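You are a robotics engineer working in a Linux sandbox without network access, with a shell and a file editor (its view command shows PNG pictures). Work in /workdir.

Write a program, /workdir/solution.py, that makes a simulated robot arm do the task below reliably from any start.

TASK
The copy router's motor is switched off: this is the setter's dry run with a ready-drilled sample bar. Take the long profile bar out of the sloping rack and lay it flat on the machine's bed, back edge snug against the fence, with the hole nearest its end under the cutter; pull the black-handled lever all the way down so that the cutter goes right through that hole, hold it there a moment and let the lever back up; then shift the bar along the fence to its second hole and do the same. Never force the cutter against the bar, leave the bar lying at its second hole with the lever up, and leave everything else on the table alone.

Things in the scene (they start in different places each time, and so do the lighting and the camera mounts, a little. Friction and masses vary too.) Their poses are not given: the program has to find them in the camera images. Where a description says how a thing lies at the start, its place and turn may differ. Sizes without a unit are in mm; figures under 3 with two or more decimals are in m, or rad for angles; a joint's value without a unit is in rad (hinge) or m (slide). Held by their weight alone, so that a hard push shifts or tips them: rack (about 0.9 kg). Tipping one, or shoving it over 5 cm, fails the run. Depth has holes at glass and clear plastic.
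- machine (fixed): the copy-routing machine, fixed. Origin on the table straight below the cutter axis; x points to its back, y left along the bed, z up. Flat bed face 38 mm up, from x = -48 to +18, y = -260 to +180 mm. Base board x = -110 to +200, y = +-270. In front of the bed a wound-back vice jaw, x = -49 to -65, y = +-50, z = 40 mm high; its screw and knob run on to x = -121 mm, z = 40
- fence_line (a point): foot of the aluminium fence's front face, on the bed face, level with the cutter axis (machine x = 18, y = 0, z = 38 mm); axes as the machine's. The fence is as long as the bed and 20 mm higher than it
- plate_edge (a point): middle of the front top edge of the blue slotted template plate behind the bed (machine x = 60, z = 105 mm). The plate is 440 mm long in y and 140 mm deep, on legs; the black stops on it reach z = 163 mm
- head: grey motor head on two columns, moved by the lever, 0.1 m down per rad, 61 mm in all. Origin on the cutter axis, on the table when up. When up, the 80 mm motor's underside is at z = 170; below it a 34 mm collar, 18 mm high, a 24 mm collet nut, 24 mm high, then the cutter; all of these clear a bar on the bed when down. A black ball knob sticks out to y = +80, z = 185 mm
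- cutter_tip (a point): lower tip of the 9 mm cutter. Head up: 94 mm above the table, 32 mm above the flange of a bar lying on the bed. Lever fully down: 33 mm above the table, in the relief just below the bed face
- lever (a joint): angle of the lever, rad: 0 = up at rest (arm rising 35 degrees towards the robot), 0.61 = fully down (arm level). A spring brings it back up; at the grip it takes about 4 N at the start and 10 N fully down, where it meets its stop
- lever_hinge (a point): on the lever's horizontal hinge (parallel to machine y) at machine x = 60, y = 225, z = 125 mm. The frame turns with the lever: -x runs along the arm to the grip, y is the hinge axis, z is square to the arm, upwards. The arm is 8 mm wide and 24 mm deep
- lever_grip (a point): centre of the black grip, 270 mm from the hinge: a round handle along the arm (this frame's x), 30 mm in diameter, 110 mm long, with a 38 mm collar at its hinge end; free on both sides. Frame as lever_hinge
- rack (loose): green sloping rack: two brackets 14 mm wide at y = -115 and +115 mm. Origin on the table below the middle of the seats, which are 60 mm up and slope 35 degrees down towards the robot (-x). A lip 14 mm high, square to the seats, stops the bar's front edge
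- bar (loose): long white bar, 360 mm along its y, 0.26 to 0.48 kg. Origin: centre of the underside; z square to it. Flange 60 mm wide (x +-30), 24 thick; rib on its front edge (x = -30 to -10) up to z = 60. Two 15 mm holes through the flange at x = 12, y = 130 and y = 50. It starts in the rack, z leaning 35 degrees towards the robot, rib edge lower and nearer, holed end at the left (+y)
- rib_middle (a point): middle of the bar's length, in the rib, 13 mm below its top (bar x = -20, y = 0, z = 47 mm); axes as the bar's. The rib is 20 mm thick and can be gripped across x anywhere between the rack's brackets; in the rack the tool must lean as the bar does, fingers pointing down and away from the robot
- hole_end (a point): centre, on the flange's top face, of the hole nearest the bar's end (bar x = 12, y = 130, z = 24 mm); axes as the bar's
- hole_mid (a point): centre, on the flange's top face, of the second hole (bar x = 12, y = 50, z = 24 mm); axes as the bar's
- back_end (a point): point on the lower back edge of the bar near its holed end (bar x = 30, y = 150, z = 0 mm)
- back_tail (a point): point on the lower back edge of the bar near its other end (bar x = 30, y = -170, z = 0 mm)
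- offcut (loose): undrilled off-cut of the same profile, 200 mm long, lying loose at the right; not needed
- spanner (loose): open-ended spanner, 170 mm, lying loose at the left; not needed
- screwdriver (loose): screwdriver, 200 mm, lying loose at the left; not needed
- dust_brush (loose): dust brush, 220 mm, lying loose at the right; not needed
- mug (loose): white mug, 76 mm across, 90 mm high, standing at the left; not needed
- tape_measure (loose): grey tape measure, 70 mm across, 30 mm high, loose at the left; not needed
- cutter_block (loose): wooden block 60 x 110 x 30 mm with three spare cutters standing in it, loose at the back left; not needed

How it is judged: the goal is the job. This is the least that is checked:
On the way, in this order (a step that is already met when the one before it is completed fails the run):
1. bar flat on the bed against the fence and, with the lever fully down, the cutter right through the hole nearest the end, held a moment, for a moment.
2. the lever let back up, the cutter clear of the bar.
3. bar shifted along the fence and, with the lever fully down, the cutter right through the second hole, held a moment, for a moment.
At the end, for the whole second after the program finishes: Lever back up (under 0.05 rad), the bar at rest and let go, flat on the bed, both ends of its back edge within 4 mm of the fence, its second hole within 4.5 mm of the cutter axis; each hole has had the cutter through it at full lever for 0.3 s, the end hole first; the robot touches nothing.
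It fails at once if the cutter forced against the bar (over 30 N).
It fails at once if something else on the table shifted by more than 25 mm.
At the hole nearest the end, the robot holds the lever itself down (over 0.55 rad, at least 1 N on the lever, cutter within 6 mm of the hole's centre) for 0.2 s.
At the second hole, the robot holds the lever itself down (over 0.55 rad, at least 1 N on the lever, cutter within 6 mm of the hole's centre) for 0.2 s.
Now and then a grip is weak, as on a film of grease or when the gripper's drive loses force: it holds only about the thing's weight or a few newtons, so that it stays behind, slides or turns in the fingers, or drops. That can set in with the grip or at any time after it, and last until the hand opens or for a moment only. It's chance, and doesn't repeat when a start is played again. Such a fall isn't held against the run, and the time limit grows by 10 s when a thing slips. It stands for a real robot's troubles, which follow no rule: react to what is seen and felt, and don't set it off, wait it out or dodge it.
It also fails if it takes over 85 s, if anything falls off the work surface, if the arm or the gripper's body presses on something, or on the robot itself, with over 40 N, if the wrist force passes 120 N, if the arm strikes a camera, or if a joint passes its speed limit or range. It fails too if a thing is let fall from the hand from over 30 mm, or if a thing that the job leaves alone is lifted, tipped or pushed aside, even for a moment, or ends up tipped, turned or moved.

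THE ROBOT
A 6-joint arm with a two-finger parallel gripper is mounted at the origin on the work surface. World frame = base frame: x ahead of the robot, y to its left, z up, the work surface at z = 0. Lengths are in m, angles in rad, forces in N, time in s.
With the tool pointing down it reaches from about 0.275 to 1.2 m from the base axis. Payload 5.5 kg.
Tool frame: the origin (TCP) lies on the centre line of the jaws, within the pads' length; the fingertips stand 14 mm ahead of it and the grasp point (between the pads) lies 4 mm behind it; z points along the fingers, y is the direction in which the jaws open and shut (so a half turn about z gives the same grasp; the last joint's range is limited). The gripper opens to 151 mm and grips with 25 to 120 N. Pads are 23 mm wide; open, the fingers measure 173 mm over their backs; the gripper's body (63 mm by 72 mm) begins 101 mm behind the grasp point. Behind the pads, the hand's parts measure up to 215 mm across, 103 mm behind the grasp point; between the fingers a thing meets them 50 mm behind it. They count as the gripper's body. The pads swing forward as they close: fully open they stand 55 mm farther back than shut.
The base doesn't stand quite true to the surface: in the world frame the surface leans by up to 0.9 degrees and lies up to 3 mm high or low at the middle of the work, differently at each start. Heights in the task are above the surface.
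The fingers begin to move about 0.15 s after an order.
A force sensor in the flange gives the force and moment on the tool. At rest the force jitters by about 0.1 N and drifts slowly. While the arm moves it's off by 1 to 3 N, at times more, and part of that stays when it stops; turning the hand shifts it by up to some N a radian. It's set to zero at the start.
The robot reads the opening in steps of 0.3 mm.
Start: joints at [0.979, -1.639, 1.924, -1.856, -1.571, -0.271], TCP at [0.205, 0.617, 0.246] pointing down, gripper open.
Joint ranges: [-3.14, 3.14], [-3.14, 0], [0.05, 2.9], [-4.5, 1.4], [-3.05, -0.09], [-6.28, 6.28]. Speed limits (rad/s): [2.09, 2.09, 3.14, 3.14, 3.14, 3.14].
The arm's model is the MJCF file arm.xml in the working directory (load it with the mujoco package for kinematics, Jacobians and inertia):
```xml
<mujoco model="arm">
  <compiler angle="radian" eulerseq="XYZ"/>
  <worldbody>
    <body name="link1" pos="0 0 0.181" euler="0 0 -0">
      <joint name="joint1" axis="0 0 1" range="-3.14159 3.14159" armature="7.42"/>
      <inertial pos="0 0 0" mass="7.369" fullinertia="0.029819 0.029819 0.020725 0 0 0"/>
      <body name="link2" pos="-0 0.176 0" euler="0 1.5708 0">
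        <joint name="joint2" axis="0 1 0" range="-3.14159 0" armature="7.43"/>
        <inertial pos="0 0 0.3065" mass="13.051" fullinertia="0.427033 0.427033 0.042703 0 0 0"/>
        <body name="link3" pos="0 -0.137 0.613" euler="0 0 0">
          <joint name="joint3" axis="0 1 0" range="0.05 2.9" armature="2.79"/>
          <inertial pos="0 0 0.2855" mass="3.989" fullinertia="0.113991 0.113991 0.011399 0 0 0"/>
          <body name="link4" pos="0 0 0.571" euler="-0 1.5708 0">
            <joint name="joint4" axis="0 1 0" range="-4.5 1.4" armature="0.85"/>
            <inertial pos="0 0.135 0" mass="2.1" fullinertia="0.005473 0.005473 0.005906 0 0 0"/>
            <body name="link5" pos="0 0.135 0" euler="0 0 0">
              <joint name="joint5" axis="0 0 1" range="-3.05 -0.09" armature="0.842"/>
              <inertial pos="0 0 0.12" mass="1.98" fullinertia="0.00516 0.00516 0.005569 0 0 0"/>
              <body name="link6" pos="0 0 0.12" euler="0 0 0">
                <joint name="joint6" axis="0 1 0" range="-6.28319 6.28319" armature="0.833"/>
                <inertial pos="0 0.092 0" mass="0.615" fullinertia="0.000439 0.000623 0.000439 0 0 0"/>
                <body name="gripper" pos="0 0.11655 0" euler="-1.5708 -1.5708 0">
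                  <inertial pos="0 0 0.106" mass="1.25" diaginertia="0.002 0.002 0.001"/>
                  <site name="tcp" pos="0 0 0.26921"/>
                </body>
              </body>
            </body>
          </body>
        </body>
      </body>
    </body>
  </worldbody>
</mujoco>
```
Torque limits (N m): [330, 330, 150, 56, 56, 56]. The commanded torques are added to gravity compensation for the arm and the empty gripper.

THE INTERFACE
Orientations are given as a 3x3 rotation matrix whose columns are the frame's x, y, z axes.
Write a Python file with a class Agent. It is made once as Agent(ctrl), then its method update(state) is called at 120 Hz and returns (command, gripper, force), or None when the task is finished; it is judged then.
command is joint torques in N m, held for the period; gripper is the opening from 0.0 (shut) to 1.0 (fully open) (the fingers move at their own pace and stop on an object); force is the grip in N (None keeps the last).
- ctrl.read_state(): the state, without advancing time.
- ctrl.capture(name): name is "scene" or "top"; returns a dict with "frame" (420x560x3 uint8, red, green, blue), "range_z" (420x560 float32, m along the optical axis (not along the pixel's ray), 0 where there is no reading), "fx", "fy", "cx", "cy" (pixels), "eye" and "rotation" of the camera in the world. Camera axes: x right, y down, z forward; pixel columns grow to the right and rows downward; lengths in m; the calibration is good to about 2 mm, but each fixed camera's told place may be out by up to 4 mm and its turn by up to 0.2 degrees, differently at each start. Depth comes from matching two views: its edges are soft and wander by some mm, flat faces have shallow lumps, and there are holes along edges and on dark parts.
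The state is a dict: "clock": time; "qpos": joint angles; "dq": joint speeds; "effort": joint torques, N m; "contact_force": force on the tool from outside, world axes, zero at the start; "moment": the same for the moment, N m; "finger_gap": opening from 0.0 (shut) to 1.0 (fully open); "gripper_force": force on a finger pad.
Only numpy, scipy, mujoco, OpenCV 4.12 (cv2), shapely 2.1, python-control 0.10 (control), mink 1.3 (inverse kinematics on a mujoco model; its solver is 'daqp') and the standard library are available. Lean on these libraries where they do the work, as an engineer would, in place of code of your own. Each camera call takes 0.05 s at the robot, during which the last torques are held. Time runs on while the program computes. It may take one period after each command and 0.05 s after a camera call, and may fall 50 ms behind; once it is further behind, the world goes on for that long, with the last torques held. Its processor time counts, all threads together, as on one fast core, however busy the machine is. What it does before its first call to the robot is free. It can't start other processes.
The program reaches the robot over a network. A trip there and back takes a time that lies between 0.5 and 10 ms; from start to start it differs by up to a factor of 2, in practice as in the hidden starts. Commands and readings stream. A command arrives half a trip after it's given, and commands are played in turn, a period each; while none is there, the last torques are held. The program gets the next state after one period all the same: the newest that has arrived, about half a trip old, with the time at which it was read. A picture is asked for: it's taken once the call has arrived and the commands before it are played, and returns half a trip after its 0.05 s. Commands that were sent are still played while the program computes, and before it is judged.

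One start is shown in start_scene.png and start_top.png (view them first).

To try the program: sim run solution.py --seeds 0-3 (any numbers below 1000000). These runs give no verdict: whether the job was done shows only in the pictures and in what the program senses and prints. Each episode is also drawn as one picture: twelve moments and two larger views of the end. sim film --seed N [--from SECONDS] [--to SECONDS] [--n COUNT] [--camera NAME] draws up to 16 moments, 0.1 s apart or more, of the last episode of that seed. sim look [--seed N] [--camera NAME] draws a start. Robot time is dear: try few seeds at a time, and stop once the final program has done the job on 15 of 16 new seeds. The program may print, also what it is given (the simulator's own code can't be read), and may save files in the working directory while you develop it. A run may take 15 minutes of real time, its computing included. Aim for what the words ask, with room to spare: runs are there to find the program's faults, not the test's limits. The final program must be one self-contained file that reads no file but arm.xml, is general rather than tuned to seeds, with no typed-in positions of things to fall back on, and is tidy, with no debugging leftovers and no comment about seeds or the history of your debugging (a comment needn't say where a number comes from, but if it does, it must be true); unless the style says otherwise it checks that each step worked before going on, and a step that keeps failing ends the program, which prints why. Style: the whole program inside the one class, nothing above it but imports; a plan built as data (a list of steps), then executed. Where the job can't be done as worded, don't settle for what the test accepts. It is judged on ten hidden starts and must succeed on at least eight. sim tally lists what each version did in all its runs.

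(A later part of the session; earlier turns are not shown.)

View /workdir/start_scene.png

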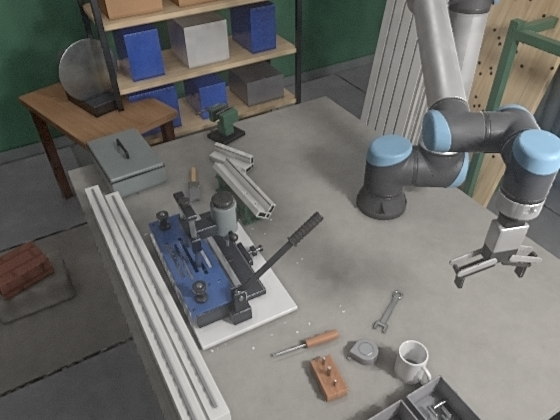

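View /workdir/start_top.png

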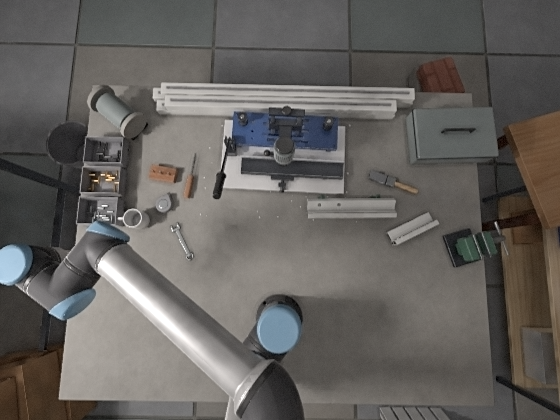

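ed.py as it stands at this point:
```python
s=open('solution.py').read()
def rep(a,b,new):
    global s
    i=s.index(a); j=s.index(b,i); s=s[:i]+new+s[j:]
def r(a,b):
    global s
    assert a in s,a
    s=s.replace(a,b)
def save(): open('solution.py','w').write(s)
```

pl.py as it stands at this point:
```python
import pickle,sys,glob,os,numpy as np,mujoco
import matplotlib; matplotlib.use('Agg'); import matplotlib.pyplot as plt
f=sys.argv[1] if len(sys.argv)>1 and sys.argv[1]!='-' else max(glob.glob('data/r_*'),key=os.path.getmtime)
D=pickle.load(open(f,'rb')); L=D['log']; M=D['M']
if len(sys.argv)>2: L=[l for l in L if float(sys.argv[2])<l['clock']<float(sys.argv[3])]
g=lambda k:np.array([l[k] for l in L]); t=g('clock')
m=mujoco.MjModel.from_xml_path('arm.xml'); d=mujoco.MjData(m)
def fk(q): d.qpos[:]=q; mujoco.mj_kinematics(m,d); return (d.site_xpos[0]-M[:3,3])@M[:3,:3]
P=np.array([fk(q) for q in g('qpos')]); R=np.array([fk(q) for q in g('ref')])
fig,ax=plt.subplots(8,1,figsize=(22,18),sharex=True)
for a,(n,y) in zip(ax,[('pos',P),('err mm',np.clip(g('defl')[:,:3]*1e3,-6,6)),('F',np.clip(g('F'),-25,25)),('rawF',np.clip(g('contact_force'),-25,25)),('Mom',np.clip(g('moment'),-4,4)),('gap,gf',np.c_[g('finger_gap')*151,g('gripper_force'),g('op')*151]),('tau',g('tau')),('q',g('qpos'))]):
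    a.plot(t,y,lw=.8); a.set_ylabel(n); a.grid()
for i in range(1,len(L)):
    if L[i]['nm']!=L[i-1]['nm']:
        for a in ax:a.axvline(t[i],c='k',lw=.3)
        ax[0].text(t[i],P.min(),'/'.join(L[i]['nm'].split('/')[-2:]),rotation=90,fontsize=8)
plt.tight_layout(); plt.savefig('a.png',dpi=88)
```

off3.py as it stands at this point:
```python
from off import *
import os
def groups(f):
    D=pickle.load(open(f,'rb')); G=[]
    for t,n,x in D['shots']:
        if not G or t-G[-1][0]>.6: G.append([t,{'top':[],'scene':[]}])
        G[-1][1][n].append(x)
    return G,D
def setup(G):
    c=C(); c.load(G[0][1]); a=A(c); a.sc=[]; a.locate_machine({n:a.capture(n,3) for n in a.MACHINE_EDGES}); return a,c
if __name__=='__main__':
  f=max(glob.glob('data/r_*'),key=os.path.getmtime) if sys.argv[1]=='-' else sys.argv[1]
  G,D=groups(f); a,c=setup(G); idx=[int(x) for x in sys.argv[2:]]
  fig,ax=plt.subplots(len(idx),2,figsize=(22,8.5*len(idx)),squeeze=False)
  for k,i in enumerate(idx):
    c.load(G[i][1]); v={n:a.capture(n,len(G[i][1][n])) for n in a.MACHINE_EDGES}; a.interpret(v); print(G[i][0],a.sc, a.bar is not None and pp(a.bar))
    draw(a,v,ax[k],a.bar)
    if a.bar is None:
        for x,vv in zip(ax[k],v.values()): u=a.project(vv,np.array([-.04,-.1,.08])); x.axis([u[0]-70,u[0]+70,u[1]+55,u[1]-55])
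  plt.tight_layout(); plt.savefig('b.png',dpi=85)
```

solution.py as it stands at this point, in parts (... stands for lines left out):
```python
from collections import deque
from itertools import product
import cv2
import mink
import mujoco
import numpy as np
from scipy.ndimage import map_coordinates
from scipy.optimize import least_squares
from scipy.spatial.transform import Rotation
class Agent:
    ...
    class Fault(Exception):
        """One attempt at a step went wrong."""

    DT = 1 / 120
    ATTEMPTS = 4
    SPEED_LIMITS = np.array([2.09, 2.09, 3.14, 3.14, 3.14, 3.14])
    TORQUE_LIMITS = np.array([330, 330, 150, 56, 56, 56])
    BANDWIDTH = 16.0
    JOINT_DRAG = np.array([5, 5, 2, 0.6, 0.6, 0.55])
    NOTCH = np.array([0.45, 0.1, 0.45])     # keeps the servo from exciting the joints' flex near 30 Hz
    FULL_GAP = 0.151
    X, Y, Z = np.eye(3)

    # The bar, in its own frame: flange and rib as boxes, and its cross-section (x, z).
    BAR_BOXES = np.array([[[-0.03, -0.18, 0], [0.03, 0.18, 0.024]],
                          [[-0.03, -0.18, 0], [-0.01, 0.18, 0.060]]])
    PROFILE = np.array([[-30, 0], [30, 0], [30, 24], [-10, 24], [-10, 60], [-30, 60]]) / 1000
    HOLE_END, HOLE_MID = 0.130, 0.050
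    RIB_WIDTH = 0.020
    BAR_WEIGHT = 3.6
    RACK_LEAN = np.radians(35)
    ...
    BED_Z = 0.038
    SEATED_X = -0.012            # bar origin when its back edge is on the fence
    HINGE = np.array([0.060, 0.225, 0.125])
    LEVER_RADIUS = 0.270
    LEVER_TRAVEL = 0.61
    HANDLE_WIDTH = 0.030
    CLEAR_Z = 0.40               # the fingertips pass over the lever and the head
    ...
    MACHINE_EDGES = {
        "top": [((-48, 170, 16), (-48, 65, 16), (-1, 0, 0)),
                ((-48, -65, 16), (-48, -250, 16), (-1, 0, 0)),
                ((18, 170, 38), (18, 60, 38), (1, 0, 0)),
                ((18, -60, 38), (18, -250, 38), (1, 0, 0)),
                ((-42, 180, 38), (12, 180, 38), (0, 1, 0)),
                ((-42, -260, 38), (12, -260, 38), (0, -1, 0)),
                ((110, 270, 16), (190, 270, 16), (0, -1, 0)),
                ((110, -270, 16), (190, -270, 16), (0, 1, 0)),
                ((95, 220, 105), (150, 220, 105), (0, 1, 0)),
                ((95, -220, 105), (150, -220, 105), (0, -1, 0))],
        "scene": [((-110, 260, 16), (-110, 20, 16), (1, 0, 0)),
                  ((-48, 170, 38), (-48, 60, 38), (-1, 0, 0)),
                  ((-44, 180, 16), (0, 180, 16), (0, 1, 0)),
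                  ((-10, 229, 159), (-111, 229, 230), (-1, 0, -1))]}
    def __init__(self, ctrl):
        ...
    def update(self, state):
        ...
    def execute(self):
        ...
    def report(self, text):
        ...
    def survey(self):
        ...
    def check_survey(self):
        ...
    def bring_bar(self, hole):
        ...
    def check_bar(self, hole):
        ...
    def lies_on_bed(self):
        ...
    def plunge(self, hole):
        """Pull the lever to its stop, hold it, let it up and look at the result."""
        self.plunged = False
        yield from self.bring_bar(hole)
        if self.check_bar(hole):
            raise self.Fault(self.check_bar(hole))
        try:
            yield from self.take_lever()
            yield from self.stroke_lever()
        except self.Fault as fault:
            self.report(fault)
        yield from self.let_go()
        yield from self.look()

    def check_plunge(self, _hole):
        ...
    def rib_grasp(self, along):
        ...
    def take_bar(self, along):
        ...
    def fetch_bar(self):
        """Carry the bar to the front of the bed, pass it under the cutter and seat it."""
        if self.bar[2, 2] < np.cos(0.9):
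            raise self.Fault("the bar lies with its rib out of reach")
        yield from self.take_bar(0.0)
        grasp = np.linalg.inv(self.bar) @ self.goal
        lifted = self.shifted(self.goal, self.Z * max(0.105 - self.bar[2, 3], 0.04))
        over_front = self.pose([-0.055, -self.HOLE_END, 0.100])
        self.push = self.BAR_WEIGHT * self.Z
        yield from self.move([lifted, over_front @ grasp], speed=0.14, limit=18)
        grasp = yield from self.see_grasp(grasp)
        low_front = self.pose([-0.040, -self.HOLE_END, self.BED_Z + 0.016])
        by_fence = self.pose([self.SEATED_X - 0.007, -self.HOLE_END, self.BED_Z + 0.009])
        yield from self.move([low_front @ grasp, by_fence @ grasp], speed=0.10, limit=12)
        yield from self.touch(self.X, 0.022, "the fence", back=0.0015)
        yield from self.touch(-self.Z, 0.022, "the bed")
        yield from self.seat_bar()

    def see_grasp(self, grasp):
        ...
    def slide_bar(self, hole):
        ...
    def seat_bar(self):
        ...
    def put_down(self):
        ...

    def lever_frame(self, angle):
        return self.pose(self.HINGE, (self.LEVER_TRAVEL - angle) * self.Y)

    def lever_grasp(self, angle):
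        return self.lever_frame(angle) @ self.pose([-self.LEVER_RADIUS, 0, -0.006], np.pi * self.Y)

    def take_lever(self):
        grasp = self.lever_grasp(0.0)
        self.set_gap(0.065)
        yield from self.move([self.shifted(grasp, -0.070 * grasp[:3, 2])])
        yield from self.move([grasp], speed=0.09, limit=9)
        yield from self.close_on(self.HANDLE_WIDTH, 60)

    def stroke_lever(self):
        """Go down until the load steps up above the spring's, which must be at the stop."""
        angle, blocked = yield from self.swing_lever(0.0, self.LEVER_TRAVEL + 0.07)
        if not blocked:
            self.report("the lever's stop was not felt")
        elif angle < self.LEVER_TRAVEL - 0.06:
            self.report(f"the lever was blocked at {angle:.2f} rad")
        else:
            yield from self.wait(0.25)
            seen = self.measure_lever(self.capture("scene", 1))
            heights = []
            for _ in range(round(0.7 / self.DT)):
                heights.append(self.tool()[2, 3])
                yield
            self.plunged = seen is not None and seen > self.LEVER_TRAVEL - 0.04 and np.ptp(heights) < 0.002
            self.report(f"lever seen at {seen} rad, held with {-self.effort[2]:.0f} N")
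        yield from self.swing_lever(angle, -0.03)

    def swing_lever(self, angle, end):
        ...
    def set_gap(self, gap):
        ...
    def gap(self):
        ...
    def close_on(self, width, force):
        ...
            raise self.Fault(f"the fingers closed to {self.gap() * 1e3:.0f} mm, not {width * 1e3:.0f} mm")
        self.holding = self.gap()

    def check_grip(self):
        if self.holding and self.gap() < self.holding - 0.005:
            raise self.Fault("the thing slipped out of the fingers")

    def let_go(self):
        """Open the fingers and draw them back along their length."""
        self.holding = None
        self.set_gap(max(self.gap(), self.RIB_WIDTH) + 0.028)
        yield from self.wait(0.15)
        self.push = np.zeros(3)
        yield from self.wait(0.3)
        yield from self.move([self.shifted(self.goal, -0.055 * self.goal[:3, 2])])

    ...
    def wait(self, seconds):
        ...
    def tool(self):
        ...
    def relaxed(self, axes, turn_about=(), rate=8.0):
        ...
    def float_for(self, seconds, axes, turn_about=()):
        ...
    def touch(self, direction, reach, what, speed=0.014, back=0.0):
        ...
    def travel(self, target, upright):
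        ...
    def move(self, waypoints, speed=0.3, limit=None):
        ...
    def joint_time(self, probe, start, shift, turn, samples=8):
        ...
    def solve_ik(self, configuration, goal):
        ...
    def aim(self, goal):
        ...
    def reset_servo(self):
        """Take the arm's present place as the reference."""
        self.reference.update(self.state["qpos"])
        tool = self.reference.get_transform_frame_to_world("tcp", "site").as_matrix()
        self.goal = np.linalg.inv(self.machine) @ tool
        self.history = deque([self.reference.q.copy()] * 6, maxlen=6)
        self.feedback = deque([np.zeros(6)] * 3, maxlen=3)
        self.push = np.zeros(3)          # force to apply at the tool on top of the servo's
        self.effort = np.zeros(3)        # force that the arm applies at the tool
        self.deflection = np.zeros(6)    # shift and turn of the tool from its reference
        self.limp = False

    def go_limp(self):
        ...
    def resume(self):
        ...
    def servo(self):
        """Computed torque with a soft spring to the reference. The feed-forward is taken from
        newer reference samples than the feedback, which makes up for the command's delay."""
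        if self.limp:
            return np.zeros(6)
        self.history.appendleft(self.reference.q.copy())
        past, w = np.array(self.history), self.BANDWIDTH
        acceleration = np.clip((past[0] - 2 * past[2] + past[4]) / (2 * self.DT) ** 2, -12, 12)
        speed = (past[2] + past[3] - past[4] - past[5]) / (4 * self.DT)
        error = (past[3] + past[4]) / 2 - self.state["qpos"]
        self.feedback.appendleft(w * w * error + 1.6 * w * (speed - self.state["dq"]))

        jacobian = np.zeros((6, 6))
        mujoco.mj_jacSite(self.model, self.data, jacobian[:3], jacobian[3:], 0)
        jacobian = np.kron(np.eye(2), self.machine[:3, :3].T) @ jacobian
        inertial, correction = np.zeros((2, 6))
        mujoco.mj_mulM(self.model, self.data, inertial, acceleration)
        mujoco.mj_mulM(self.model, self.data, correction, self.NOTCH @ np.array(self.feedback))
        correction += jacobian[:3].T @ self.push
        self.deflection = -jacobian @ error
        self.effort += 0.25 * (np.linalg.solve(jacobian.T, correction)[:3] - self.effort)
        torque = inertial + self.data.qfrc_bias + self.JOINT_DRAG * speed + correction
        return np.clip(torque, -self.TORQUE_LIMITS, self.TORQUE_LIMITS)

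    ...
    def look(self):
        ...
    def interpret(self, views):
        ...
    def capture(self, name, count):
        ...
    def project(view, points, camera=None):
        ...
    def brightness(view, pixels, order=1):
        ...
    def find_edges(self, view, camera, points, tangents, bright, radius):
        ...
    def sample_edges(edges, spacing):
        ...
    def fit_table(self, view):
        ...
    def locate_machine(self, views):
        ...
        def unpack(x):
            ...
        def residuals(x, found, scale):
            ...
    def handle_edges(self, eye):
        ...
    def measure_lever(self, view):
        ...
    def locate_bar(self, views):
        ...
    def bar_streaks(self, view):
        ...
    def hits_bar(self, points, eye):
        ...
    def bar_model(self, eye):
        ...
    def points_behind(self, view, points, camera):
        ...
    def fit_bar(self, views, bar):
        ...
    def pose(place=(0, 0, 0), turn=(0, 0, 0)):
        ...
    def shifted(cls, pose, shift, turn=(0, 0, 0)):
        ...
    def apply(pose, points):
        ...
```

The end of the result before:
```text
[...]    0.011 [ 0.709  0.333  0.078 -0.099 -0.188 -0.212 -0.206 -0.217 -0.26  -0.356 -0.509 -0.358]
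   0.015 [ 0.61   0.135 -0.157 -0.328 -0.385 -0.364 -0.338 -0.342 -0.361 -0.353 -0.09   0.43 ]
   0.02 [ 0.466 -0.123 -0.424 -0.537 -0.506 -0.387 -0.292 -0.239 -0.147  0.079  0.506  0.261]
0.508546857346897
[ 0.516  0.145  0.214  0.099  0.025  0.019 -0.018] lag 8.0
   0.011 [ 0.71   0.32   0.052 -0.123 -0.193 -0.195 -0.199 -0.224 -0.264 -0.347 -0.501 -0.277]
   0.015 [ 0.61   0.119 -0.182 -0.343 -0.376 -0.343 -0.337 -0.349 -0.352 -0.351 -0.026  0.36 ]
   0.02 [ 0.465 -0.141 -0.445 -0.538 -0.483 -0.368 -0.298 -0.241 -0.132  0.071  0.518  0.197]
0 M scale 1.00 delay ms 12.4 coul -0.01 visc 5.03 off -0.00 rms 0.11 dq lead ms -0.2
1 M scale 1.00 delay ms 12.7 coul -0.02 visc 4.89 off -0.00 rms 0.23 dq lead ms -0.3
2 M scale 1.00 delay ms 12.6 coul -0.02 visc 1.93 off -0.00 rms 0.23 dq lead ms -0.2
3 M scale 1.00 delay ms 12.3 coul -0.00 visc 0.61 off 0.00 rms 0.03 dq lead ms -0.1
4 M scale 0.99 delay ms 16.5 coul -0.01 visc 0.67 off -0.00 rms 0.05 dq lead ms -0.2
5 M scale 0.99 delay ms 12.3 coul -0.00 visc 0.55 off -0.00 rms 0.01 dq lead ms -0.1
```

```bash
cd /workdir; python - <<'E'
from ed import *
r("BANDWIDTH = 16.0","BANDWIDTH = 12.0")
rep("    NOTCH =","    FULL_GAP","    FILTER = np.array([0.53, 0.14, 0.23, 0.10])    # keeps the delayed feedback from exciting flex and contacts\n")
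r("self.NOTCH","self.FILTER")
r("deque([np.zeros(6)] * 3, maxlen=3)","deque([np.zeros(6)] * 4, maxlen=4)")
r("self.deflection = -jacobian @ error","self.deflection += 0.25 * (-jacobian @ error - self.deflection)")
r("rate=8.0","rate=5.0")
r("""        yield from self.close_on(self.HANDLE_WIDTH, 60)
""","""        yield from self.close_on(self.HANDLE_WIDTH, 60)
""")
r("""        try:
            yield from self.take_lever()
            yield from self.stroke_lever()
        except self.Fault as fault:
            self.report(fault)
        yield from self.let_go()
""","""        grasp = self.lever_grasp(0.0)
        near = self.shifted(grasp, -0.070 * grasp[:3, 2])
        self.set_gap(0.065)
        try:
            yield from self.move([near])
            yield from self.move([grasp], speed=0.09, limit=9)
            yield from self.close_on(self.HANDLE_WIDTH, 60)
            yield from self.stroke_lever()
        except self.Fault as fault:
            self.report(fault)
        yield from self.let_go(near)
""")
rep("    def take_lever","    def stroke_lever","")
rep("""            self.report(f"the lever was blocked""","        yield from self.swing_lever(angle, -0.03)",'''            self.report(f"the lever was blocked at {angle:.2f} rad")
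            self.seated = False
        else:
            seen = []
            for pause in (0.2, 0.6):
                yield from self.wait(pause)
                seen.append(self.measure_lever(self.capture("scene", 1)))
            self.plunged = None not in seen and min(seen) > self.LEVER_TRAVEL - 0.035
            self.report(f"lever seen at {seen} rad, held with {-self.effort[2]:.0f} N")
''')
r("def let_go(self):","def let_go(self, retreat=None):")
r("draw them back along their length.","draw them back, along their length unless told where to.")
r("""        yield from self.move([self.shifted(self.goal, -0.055 * self.goal[:3, 2])])""","""        yield from self.move([self.shifted(self.goal, -0.055 * self.goal[:3, 2]) if retreat is None else retreat])""")
rep("        yield from self.take_bar(0.0)","        yield from self.touch(self.X",'''        x, y, z = self.bar[:3, 3]
        yield from self.take_bar(min(-0.100 - y, 0.0) if x > -0.12 else 0.0)
        grasp = np.linalg.inv(self.bar) @ self.goal
        over_front = self.pose([-0.055, -self.HOLE_END, 0.100])
        low_front = self.pose([-0.040, -self.HOLE_END, self.BED_Z + 0.016])
        by_fence = self.pose([self.SEATED_X - 0.007, -self.HOLE_END, self.BED_Z + 0.009])
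        self.push = self.BAR_WEIGHT * self.Z
        if x > -0.055:      # already under the head, where there is little room to lift it
            yield from self.move([self.shifted(self.goal, 0.008 * self.Z), by_fence @ grasp], speed=0.05, limit=12)
        else:
            lifted = self.shifted(self.goal, self.Z * max(0.105 - z, 0.04))
            yield from self.move([lifted, over_front @ grasp], speed=0.14, limit=18)
            grasp = yield from self.see_grasp(grasp)
            yield from self.move([low_front @ grasp, by_fence @ grasp], speed=0.10, limit=12)
''')
save()
E
cat solution.py hook.py > dev.py; sim run dev.py --seeds 1-4; ls -t data | head -4; python pl.py
```

View /workdir/a.png

```text
seed 1: ran (54.3 s, 0.69 s of it while the program computed)
  peaks (forces smoothed over 0.04 s; joint_speed as a share of its limit): {'wrist_N': 21.76, 'joint_speed': 0.65}
  printed:
       bar [-207.4 -210.3   56.3] [-35.52  -0.13  -6.67] lever -0.01
    [  0.7 s] done: find the machine and the bar
       in hand 0.7898798551678736 0.0036241319072578687 0 0
       bar [ -14.3 -130.5   35.2] [-0.2   0.05  0.12] lever -0.005
    [ 18.6 s] done: lay the end hole under the cutter
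    [ 25.5 s] lever seen at [0.595, 0.595] rad, held with 13 N
       bar [ -14.3 -130.6   35.1] [-0.14 -0.02  0.14] lever -0.005
    [ 30.1 s] done: plunge through the end hole
       bar [-14.5 -50.8  35.8] [-0.31  0.15 -0.08] lever -0.005
    [ 41.0 s] done: shift the bar to its second hole
    [ 47.9 s] lever seen at [0.595, 0.595] rad, held with 14 N
       bar [-14.4 -50.8  35.8] [-0.39  0.27 -0.11] lever -0.005
    [ 52.7 s] done: plunge through the second hole
    [ 52.7 s] done: leave the bar at its second hole
    [ 52.7 s] job finished
seed 2: ran (55.2 s, 1.3 s of it while the program computed)
  peaks (forces smoothed over 0.04 s; joint_speed as a share of its limit): {'wrist_N': 26.46, 'joint_speed': 0.66}
  printed:
       bar [-167.4 -167.    56.6] [-35.91  -0.3   -2.43] lever -0.005
    [  0.7 s] done: find the machine and the bar
       in hand 0.7163639151069161 0.004378134293355748 0 0
       bar [ -14.5 -129.5   36.5] [-0.02 -0.61  0.05] lever -0.005
    [ 18.7 s] done: lay the end hole under the cutter
    [ 25.6 s] lever seen at [0.595, 0.6] rad, held with 14 N
       bar [ -14.2 -130.    35.5] [-0.07 -0.49  0.07] lever -0.005
    [ 30.4 s] done: plunge through the end hole
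       bar [-15.1 -50.   37.6] [-0.16 -0.81 -0.42] lever -0.005
    [ 41.8 s] done: shift the bar to its second hole
    [ 48.7 s] lever seen at [0.595, 0.6] rad, held with 14 N
       bar [-15.1 -50.1  37.8] [-0.22 -0.89 -0.43] lever -0.005
    [ 53.6 s] done: plunge through the second hole
    [ 53.6 s] done: leave the bar at its second hole
    [ 53.6 s] job finished
seed 3: ran (55.83 s, 1.11 s of it while the program computed)
  peaks (forces smoothed over 0.04 s; joint_speed as a share of its limit): {'wrist_N': 26.17, 'joint_speed': 0.66}
  printed:
       bar [-215.3 -102.1   57.6] [-36.97  -0.44   0.28] lever -0.005
    [  0.7 s] done: find the machine and the bar
       in hand 0.7180329231792484 0.005245711376324305 0 0
       bar [ -15.  -129.7   37.7] [ 0.67 -1.04 -0.34] lever -0.005
    [ 19.0 s] done: lay the end hole under the cutter
    [ 25.9 s] lever seen at [0.6, 0.6] rad, held with 14 N
       bar [ -15.  -129.8   37.5] [ 0.9  -1.17 -0.38] lever -0.01
    [ 30.8 s] done: plunge through the end hole
       bar [-15.6 -49.9  38.6] [ 0.75 -0.86 -0.42] lever -0.01
    [ 42.3 s] done: shift the bar to its second hole
    [ 49.3 s] lever seen at [0.6, 0.6] rad, held with 14 N
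       bar [-15.5 -50.   38. ] [ 0.86 -0.8  -0.42] lever -0.01
    [ 54.2 s] done: plunge through the second hole
    [ 54.2 s] done: leave the bar at its second hole
    [ 54.2 s] job finished
seed 4: ran (53.59 s, 0.89 s of it while the program computed)
  peaks (forces smoothed over 0.04 s; joint_speed as a share of its limit): {'wrist_N': 20.44, 'joint_speed': 0.66}
  printed:
       bar [-187.6 -235.9   57.1] [-35.64  -0.26   8.34] lever -0.005
    [  0.7 s] done: find the machine and the bar
       in hand 0.7556301864188874 0.00118931146878401 0 0
       bar [ -15.8 -130.4   37.7] [-0.16 -0.63 -0.11] lever -0.005
    [ 17.6 s] done: lay the end hole under the cutter
    [ 24.6 s] lever seen at [0.6, 0.6] rad, held with 14 N
       bar [ -15.7 -130.4   37.2] [-0.13 -0.68 -0.14] lever -0.005
    [ 29.2 s] done: plunge through the end hole
       bar [-15.2 -50.9  37.6] [ 0.39 -0.65 -0.4 ] lever -0.005
    [ 40.1 s] done: shift the bar to its second hole
    [ 47.1 s] lever seen at [0.6, 0.6] rad, held with 14 N
       bar [-15.2 -50.8  37.5] [ 0.41 -0.47 -0.35] lever -0.005
    [ 51.9 s] done: plunge through the second hole
    [ 51.9 s] done: leave the bar at its second hole
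    [ 51.9 s] job finished
seed 1 drawn, picture: /workdir/pics/film_13_1.png
seed 2 drawn, picture: /workdir/pics/film_13_2.png
seed 3 drawn, picture: /workdir/pics/film_13_3.png
seed 4 drawn, picture: /workdir/pics/film_13_4.png
4 run
r_0.22591.pkl
r_0.23062.pkl
r_0.21775.pkl
r_0.21269.pkl
```

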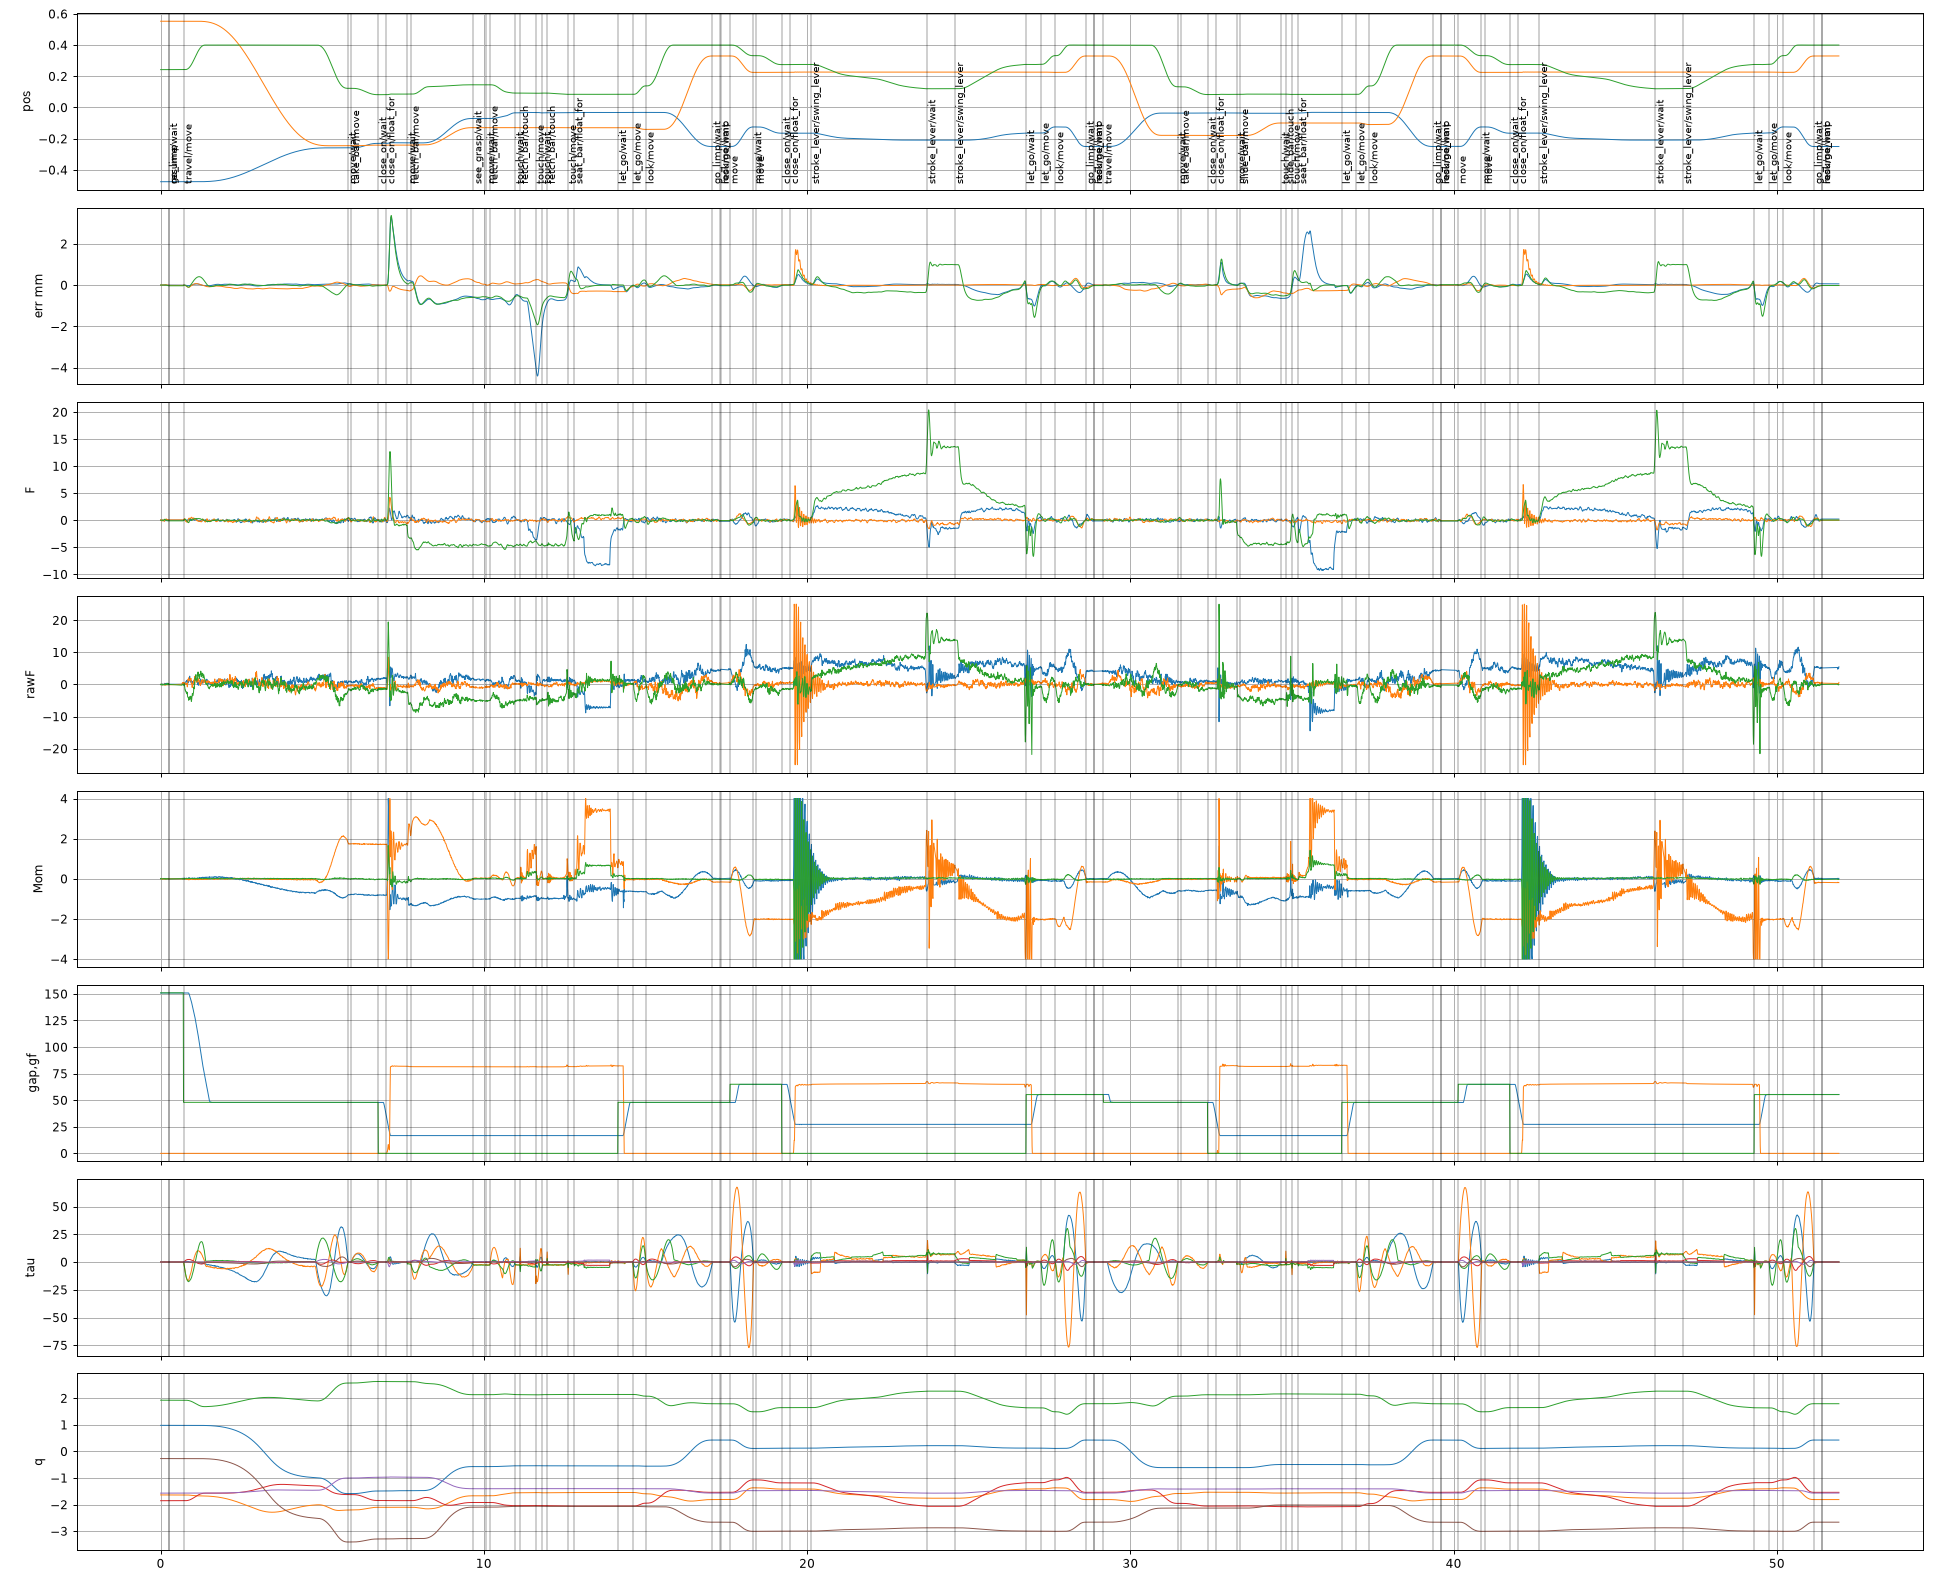

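```bash
cd /workdir; cat > off4.py <<'E'
from off3 import *
import warnings; warnings.simplefilter('ignore')
ED={'top':[('frontbot',(-30,-100,0),(-30,100,0),(1,0,0)),('back tail',(30,-175,24),(30,-140,24),(-1,0,0)),('back',(30,-100,24),(30,0,24),(-1,0,0)),('L',(-28,180,60),(-12,180,60),(0,-1,0)),('Lf',(0,180,24),(28,180,24),(0,-1,0)),('R',(-28,-180,60),(-12,-180,60),(0,1,0)),('Rf',(0,-180,24),(28,-180,24),(0,1,0))],
'scene':[('ribfront',(-30,110,60),(-30,175,60),(1,0,0)),('ribfront t',(-30,-175,60),(-30,-140,60),(1,0,0))]}
fs=sorted(glob.glob('data/r_*'))
fig,ax=plt.subplots(len(fs),2,figsize=(20,4*len(fs)))
for fi,f in enumerate(fs):
  G,D=groups(f); a,c=setup(G); t=np.array([l['clock'] for l in D['log']]); print(f,[(round(t[i],1),round(x,2)) for i,x in enumerate(np.diff(t)) if x>.02][:40] if fi==1 else '')
  k=0
  for tt,g in G[2:]:
    if len(g['top'])<2: continue
    c.load(g); v={n:a.capture(n,2) for n in a.MACHINE_EDGES}; a.sc=[]; a.interpret(v); k+=1
    if k%2==0 or a.bar is None: continue
    y=a.bar[1,3]; B=a.pose([-.012,y,.038]); o=[]
    for n in ED:
      for nm,*e in ED[n]:
        cam=np.linalg.inv(B)@v[n]['pose']; s=a.sample_edges(np.array([e])/[[1000],[1000],[1]],.004); px,nn,ok=a.find_edges(v[n],cam,*s,2)
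        o.append('%s %.2f'%(nm,np.median(np.sum((px-a.project(v[n],s[0],cam))*nn,1)[ok])))
    hy=.05 if y<-.09 else .13
    gx,gy=np.meshgrid(np.arange(-.012,.0121,.0005),np.arange(-.014,.0141,.0005)); P=np.dstack([gx,gy+y+hy,gx*0+.062]); I=a.brightness(v['top'],a.project(v['top'],P),3)
    w=np.clip(np.median(I[[0,-1]])*.8-I,0,None); 
    print('  y %.1f'%(y*1e3),a.sc,'hole dx %.1f dy %.1f'%((w*gx).sum()/w.sum()*1e3,(w*gy).sum()/w.sum()*1e3),*o,sep=' | ')
    x=ax[fi,min(k//2,1)]; gy,gx=np.meshgrid(np.arange(.2,-.33,-.001),np.arange(.07,-.09,-.001)); x.imshow(a.brightness(v['top'],a.project(v['top'],np.dstack([gx,gy,gx*0+.062])),3),cmap='gray',extent=[200,-330,-90,70]); x.plot(np.array([y+hy,y+.18,y-.18])*1e3,[0,0,0],'r+')
plt.tight_layout(); plt.savefig('b.png',dpi=90)
E
python off4.py
```

View /workdir/b.png

```text
data/r_0.21269.pkl 
  y -129.7 | [0.8] | hole dx -3.6 dy 0.7 | frontbot -0.60 | back tail 0.60 | back 1.00 | L -0.55 | Lf -0.30 | R 0.00 | Rf -0.50 | ribfront -0.30 | ribfront t 0.50
  y -49.9 | [0.76, 0.61, 0.64, 0.58, 0.5, 0.76, 0.55, 0.72, 0.58, 0.49, 0.76, 0.54, 0.71, 0.59, 0.5, 0.76, 0.56, 0.72, 0.58, 0.5] | hole dx -3.3 dy 0.4 | frontbot -0.60 | back tail 1.20 | back 1.00 | L -0.30 | Lf -0.40 | R -0.10 | Rf -0.30 | ribfront -0.50 | ribfront t -0.40
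data/r_0.21775.pkl [(np.float64(0.3), np.float64(0.43)), (np.float64(10.1), np.float64(0.07)), (np.float64(10.3), np.float64(0.07)), (np.float64(18.2), np.float64(0.47)), (np.float64(24.9), np.float64(0.07)), (np.float64(25.6), np.float64(0.07)), (np.float64(29.9), np.float64(0.48)), (np.float64(41.3), np.float64(0.47)), (np.float64(48.1), np.float64(0.07)), (np.float64(48.7), np.float64(0.07)), (np.float64(53.0), np.float64(0.49))]
  y -129.8 | [0.77, 0.64, 0.74, 0.54, 0.51, 0.77, 0.62, 0.71, 0.56, 0.52, 0.76, 0.63, 0.71, 0.55, 0.52, 0.77, 0.62, 0.71, 0.55, 0.53] | hole dx -3.9 dy 1.5 | frontbot -0.60 | back tail 0.30 | back 0.80 | L -0.40 | Lf -0.20 | R 0.15 | Rf -0.40 | ribfront 0.10 | ribfront t -0.10
  y -50.0 | [0.75, 0.63, 0.68, 0.52, 0.55, 0.76, 0.57, 0.66, 0.56, 0.57, 0.76, 0.56, 0.65, 0.56, 0.56, 0.76, 0.56, 0.66, 0.57, 0.57] | hole dx -4.7 dy 0.2 | frontbot -0.70 | back tail 0.90 | back 1.00 | L -0.30 | Lf -0.30 | R -0.30 | Rf -0.50 | ribfront -0.10 | ribfront t 1.50
data/r_0.22591.pkl 
  y -130.4 | [0.85] | hole dx -6.8 dy 0.9 | frontbot -0.80 | back tail 0.70 | back 1.10 | L -0.05 | Lf -0.10 | R 0.15 | Rf -0.10 | ribfront -0.50 | ribfront t 0.00
  y -50.9 | [0.79, 0.64, 0.77, 0.52, 0.62, 0.79, 0.54, 0.77, 0.54, 0.62, 0.79, 0.53, 0.78, 0.54, 0.62, 0.79, 0.55, 0.78, 0.55, 0.62] | hole dx -5.1 dy 0.4 | frontbot -0.70 | back tail 0.90 | back 0.90 | L -0.20 | Lf -0.10 | R 0.00 | Rf -0.40 | ribfront -0.10 | ribfront t nan
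data/r_0.22744.pkl 
  y -130.7 | [0.83] | hole dx -6.3 dy 0.9 | frontbot -0.80 | back tail 0.80 | back 0.90 | L -0.10 | Lf -0.25 | R -0.20 | Rf -0.10 | ribfront -0.40 | ribfront t -0.50
  y -50.4 | [0.8] | hole dx -5.4 dy -0.7 | frontbot -0.70 | back tail -0.20 | back 0.70 | L -0.25 | Lf -0.10 | R -0.10 | Rf -0.30 | ribfront -0.10 | ribfront t nan
data/r_0.23062.pkl 
  y -130.5 | [0.79, 0.59, 0.63, 0.6, 0.41, 0.78, 0.71, 0.74, 0.48, 0.58, 0.78, 0.53, 0.72, 0.58, 0.43] | hole dx -4.9 dy 0.6 | frontbot -0.80 | back tail 0.40 | back 0.80 | L 0.15 | Lf 0.00 | R 0.15 | Rf 0.00 | ribfront -0.20 | ribfront t -0.10
  y -50.8 | [0.8, 0.54, 0.68, 0.6, 0.52, 0.7, 0.64, 0.72, 0.55, 0.63, 0.72, 0.57, 0.7, 0.63, 0.53] | hole dx -3.6 dy 0.2 | frontbot -0.80 | back tail 0.80 | back 0.10 | L 0.10 | Lf -0.40 | R -0.05 | Rf 0.00 | ribfront -0.45 | ribfront t -0.20
```

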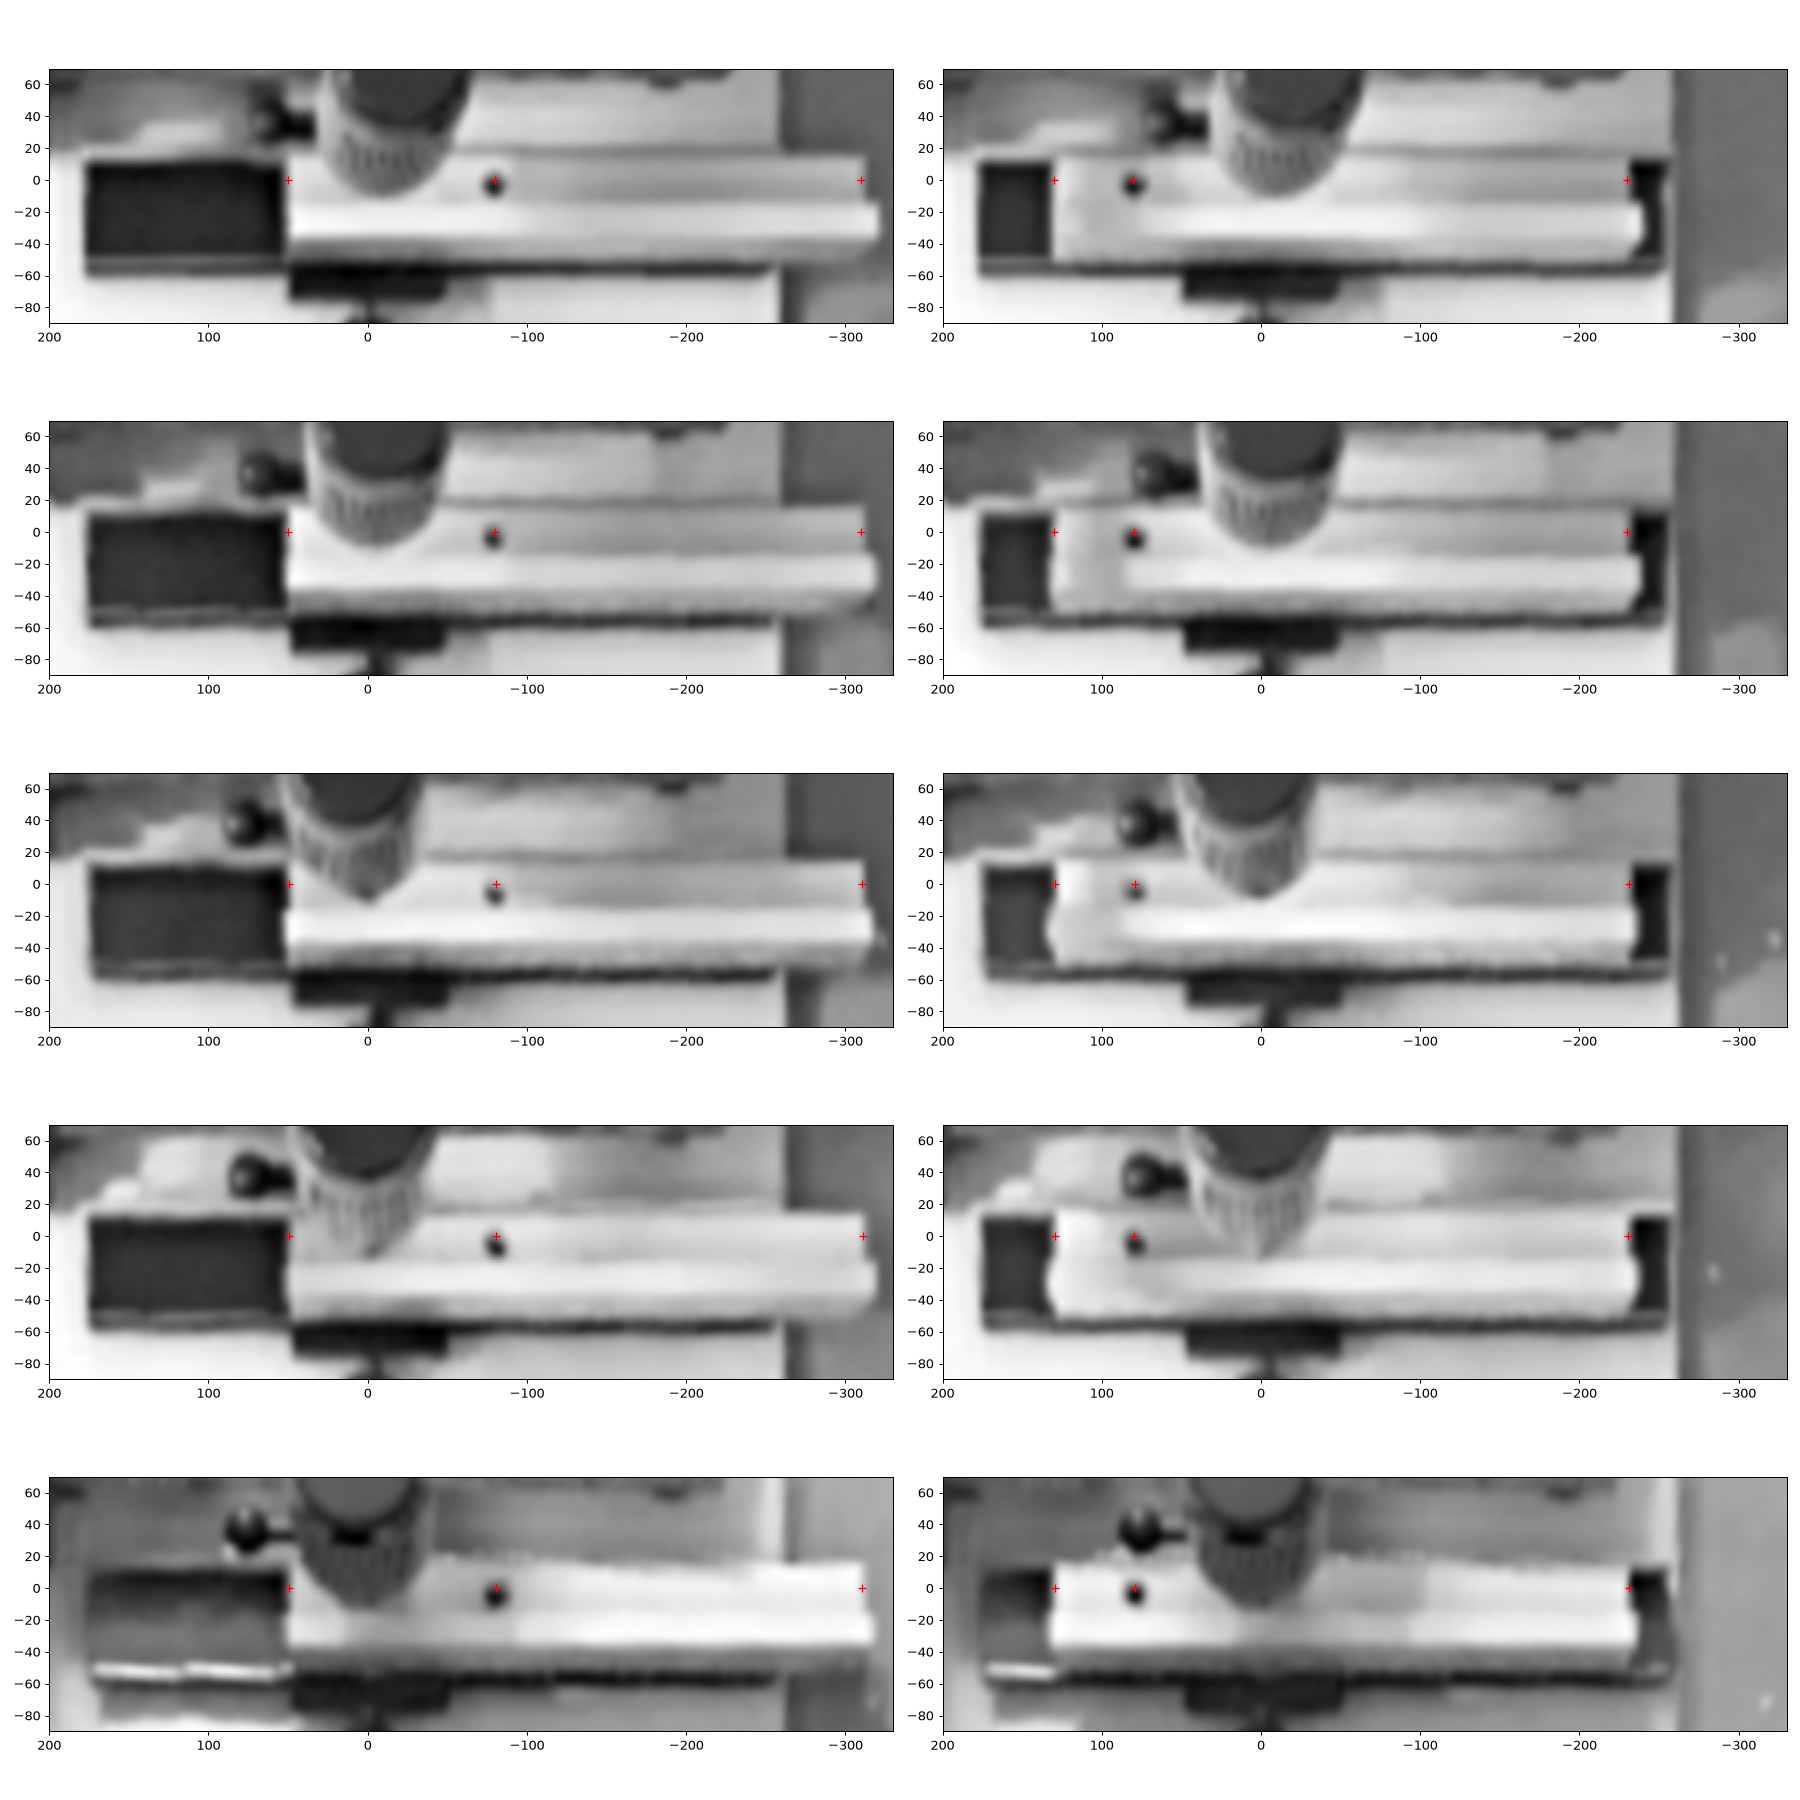

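```bash
cd /workdir; cat > hook2.py <<'E'

B2=Agent
class Agent(B2):
    def snap(s,tag):
        v=s.capture('top',1); B=s.pose([-.012,-.13,.038]); cam=np.linalg.inv(B)@v['pose']; o=[]
        for e in [((-30,60,0),(-30,170,0),(1,0,0)),((-30,60,60),(-30,170,60),(1,0,0)),((-10,60,60),(-10,100,60),(-1,0,0))]:
            q=s.sample_edges(np.array([e])/[[1000],[1000],[1]],.004); px,nn,ok=s.find_edges(v,cam,*q,2); o.append(np.median(np.sum((px-s.project(v,q[0],cam))*nn,1)[ok]))
        print(tag,np.round(o,2),(s.tool()[:3,3]*1e3).round(1),np.degrees(Rotation.from_matrix(s.tool()[:3,:3]@s.rib_grasp(0)[:3,:3].T).as_rotvec()).round(2))
    def seat_bar(s):
        s.snap('down')
        for push,sec in (([4,0,0],.3),([9,0,-1],.8),([9,0,-1],.8),([20,0,-1],.8),([2,0,-1],.25)):
            s.push=np.array(push); yield from s.float_for(sec,[s.X,s.Z],turn_about=[s.Z]); s.snap(push)
        s.holding=None; s.set_gap(.048); yield from s.wait(.15); s.push=np.zeros(3); yield from s.wait(.4); s.snap('open')
        yield from s.let_go(); s.snap('up')
        yield from s.look(); s.snap('away'); raise StopIteration
E
cat solution.py hook.py hook2.py > dev.py; sim run dev.py --seeds 4 2>&1 | grep -v '^     *File\|^      '
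```

```text
seed 4: ran (21.35 s, 0.07 s of it while the program computed)
  peaks (forces smoothed over 0.04 s; joint_speed as a share of its limit): {'wrist_N': 20.32, 'joint_speed': 0.66}
  printed:
    Traceback (most recent call last):
    StopIteration
    
    The above exception was the direct cause of the following exception:
    
    Traceback (most recent call last):
    RuntimeError: generator raised StopIteration
    [  0.7 s] done: find the machine and the bar
    down [-0.7 -0.6  0.9] [ -31.7 -129.7   89.3] [-0.05 -0.03  0.01]
    [4, 0, 0] [-0.7  -0.5   0.85] [ -30.9 -129.7   89.1] [-0.06 -0.05  0.08]
    [9, 0, -1] [-0.7 -0.5  0.8] [ -30.8 -129.7   89.2] [-0.05  0.    0.13]
    [9, 0, -1] [-0.7 -0.5  0.7] [ -30.8 -129.7   89.2] [-0.05  0.    0.14]
    [20, 0, -1] [-0.7 -0.4  0.8] [ -30.5 -129.7   89.6] [-0.05  0.02  0.13]
    [2, 0, -1] [-0.7 -0.5  0.9] [ -30.9 -129.6   89.1] [-0.05  0.    0.15]
    open [-0.7  -0.7   0.85] [ -30.9 -129.4   89.2] [0.   0.   0.13]
    up [-0.7 -0.7  0.9] [ -30.8 -140.3  143.3] [-0.01 -0.01  0.13]
    away [-0.7 -0.7  0.8] [-250.  330.  400.] [-9.   -8.99 89.68]
seed 4 drawn, picture: /workdir/pics/film_14_4.png
1 run
```

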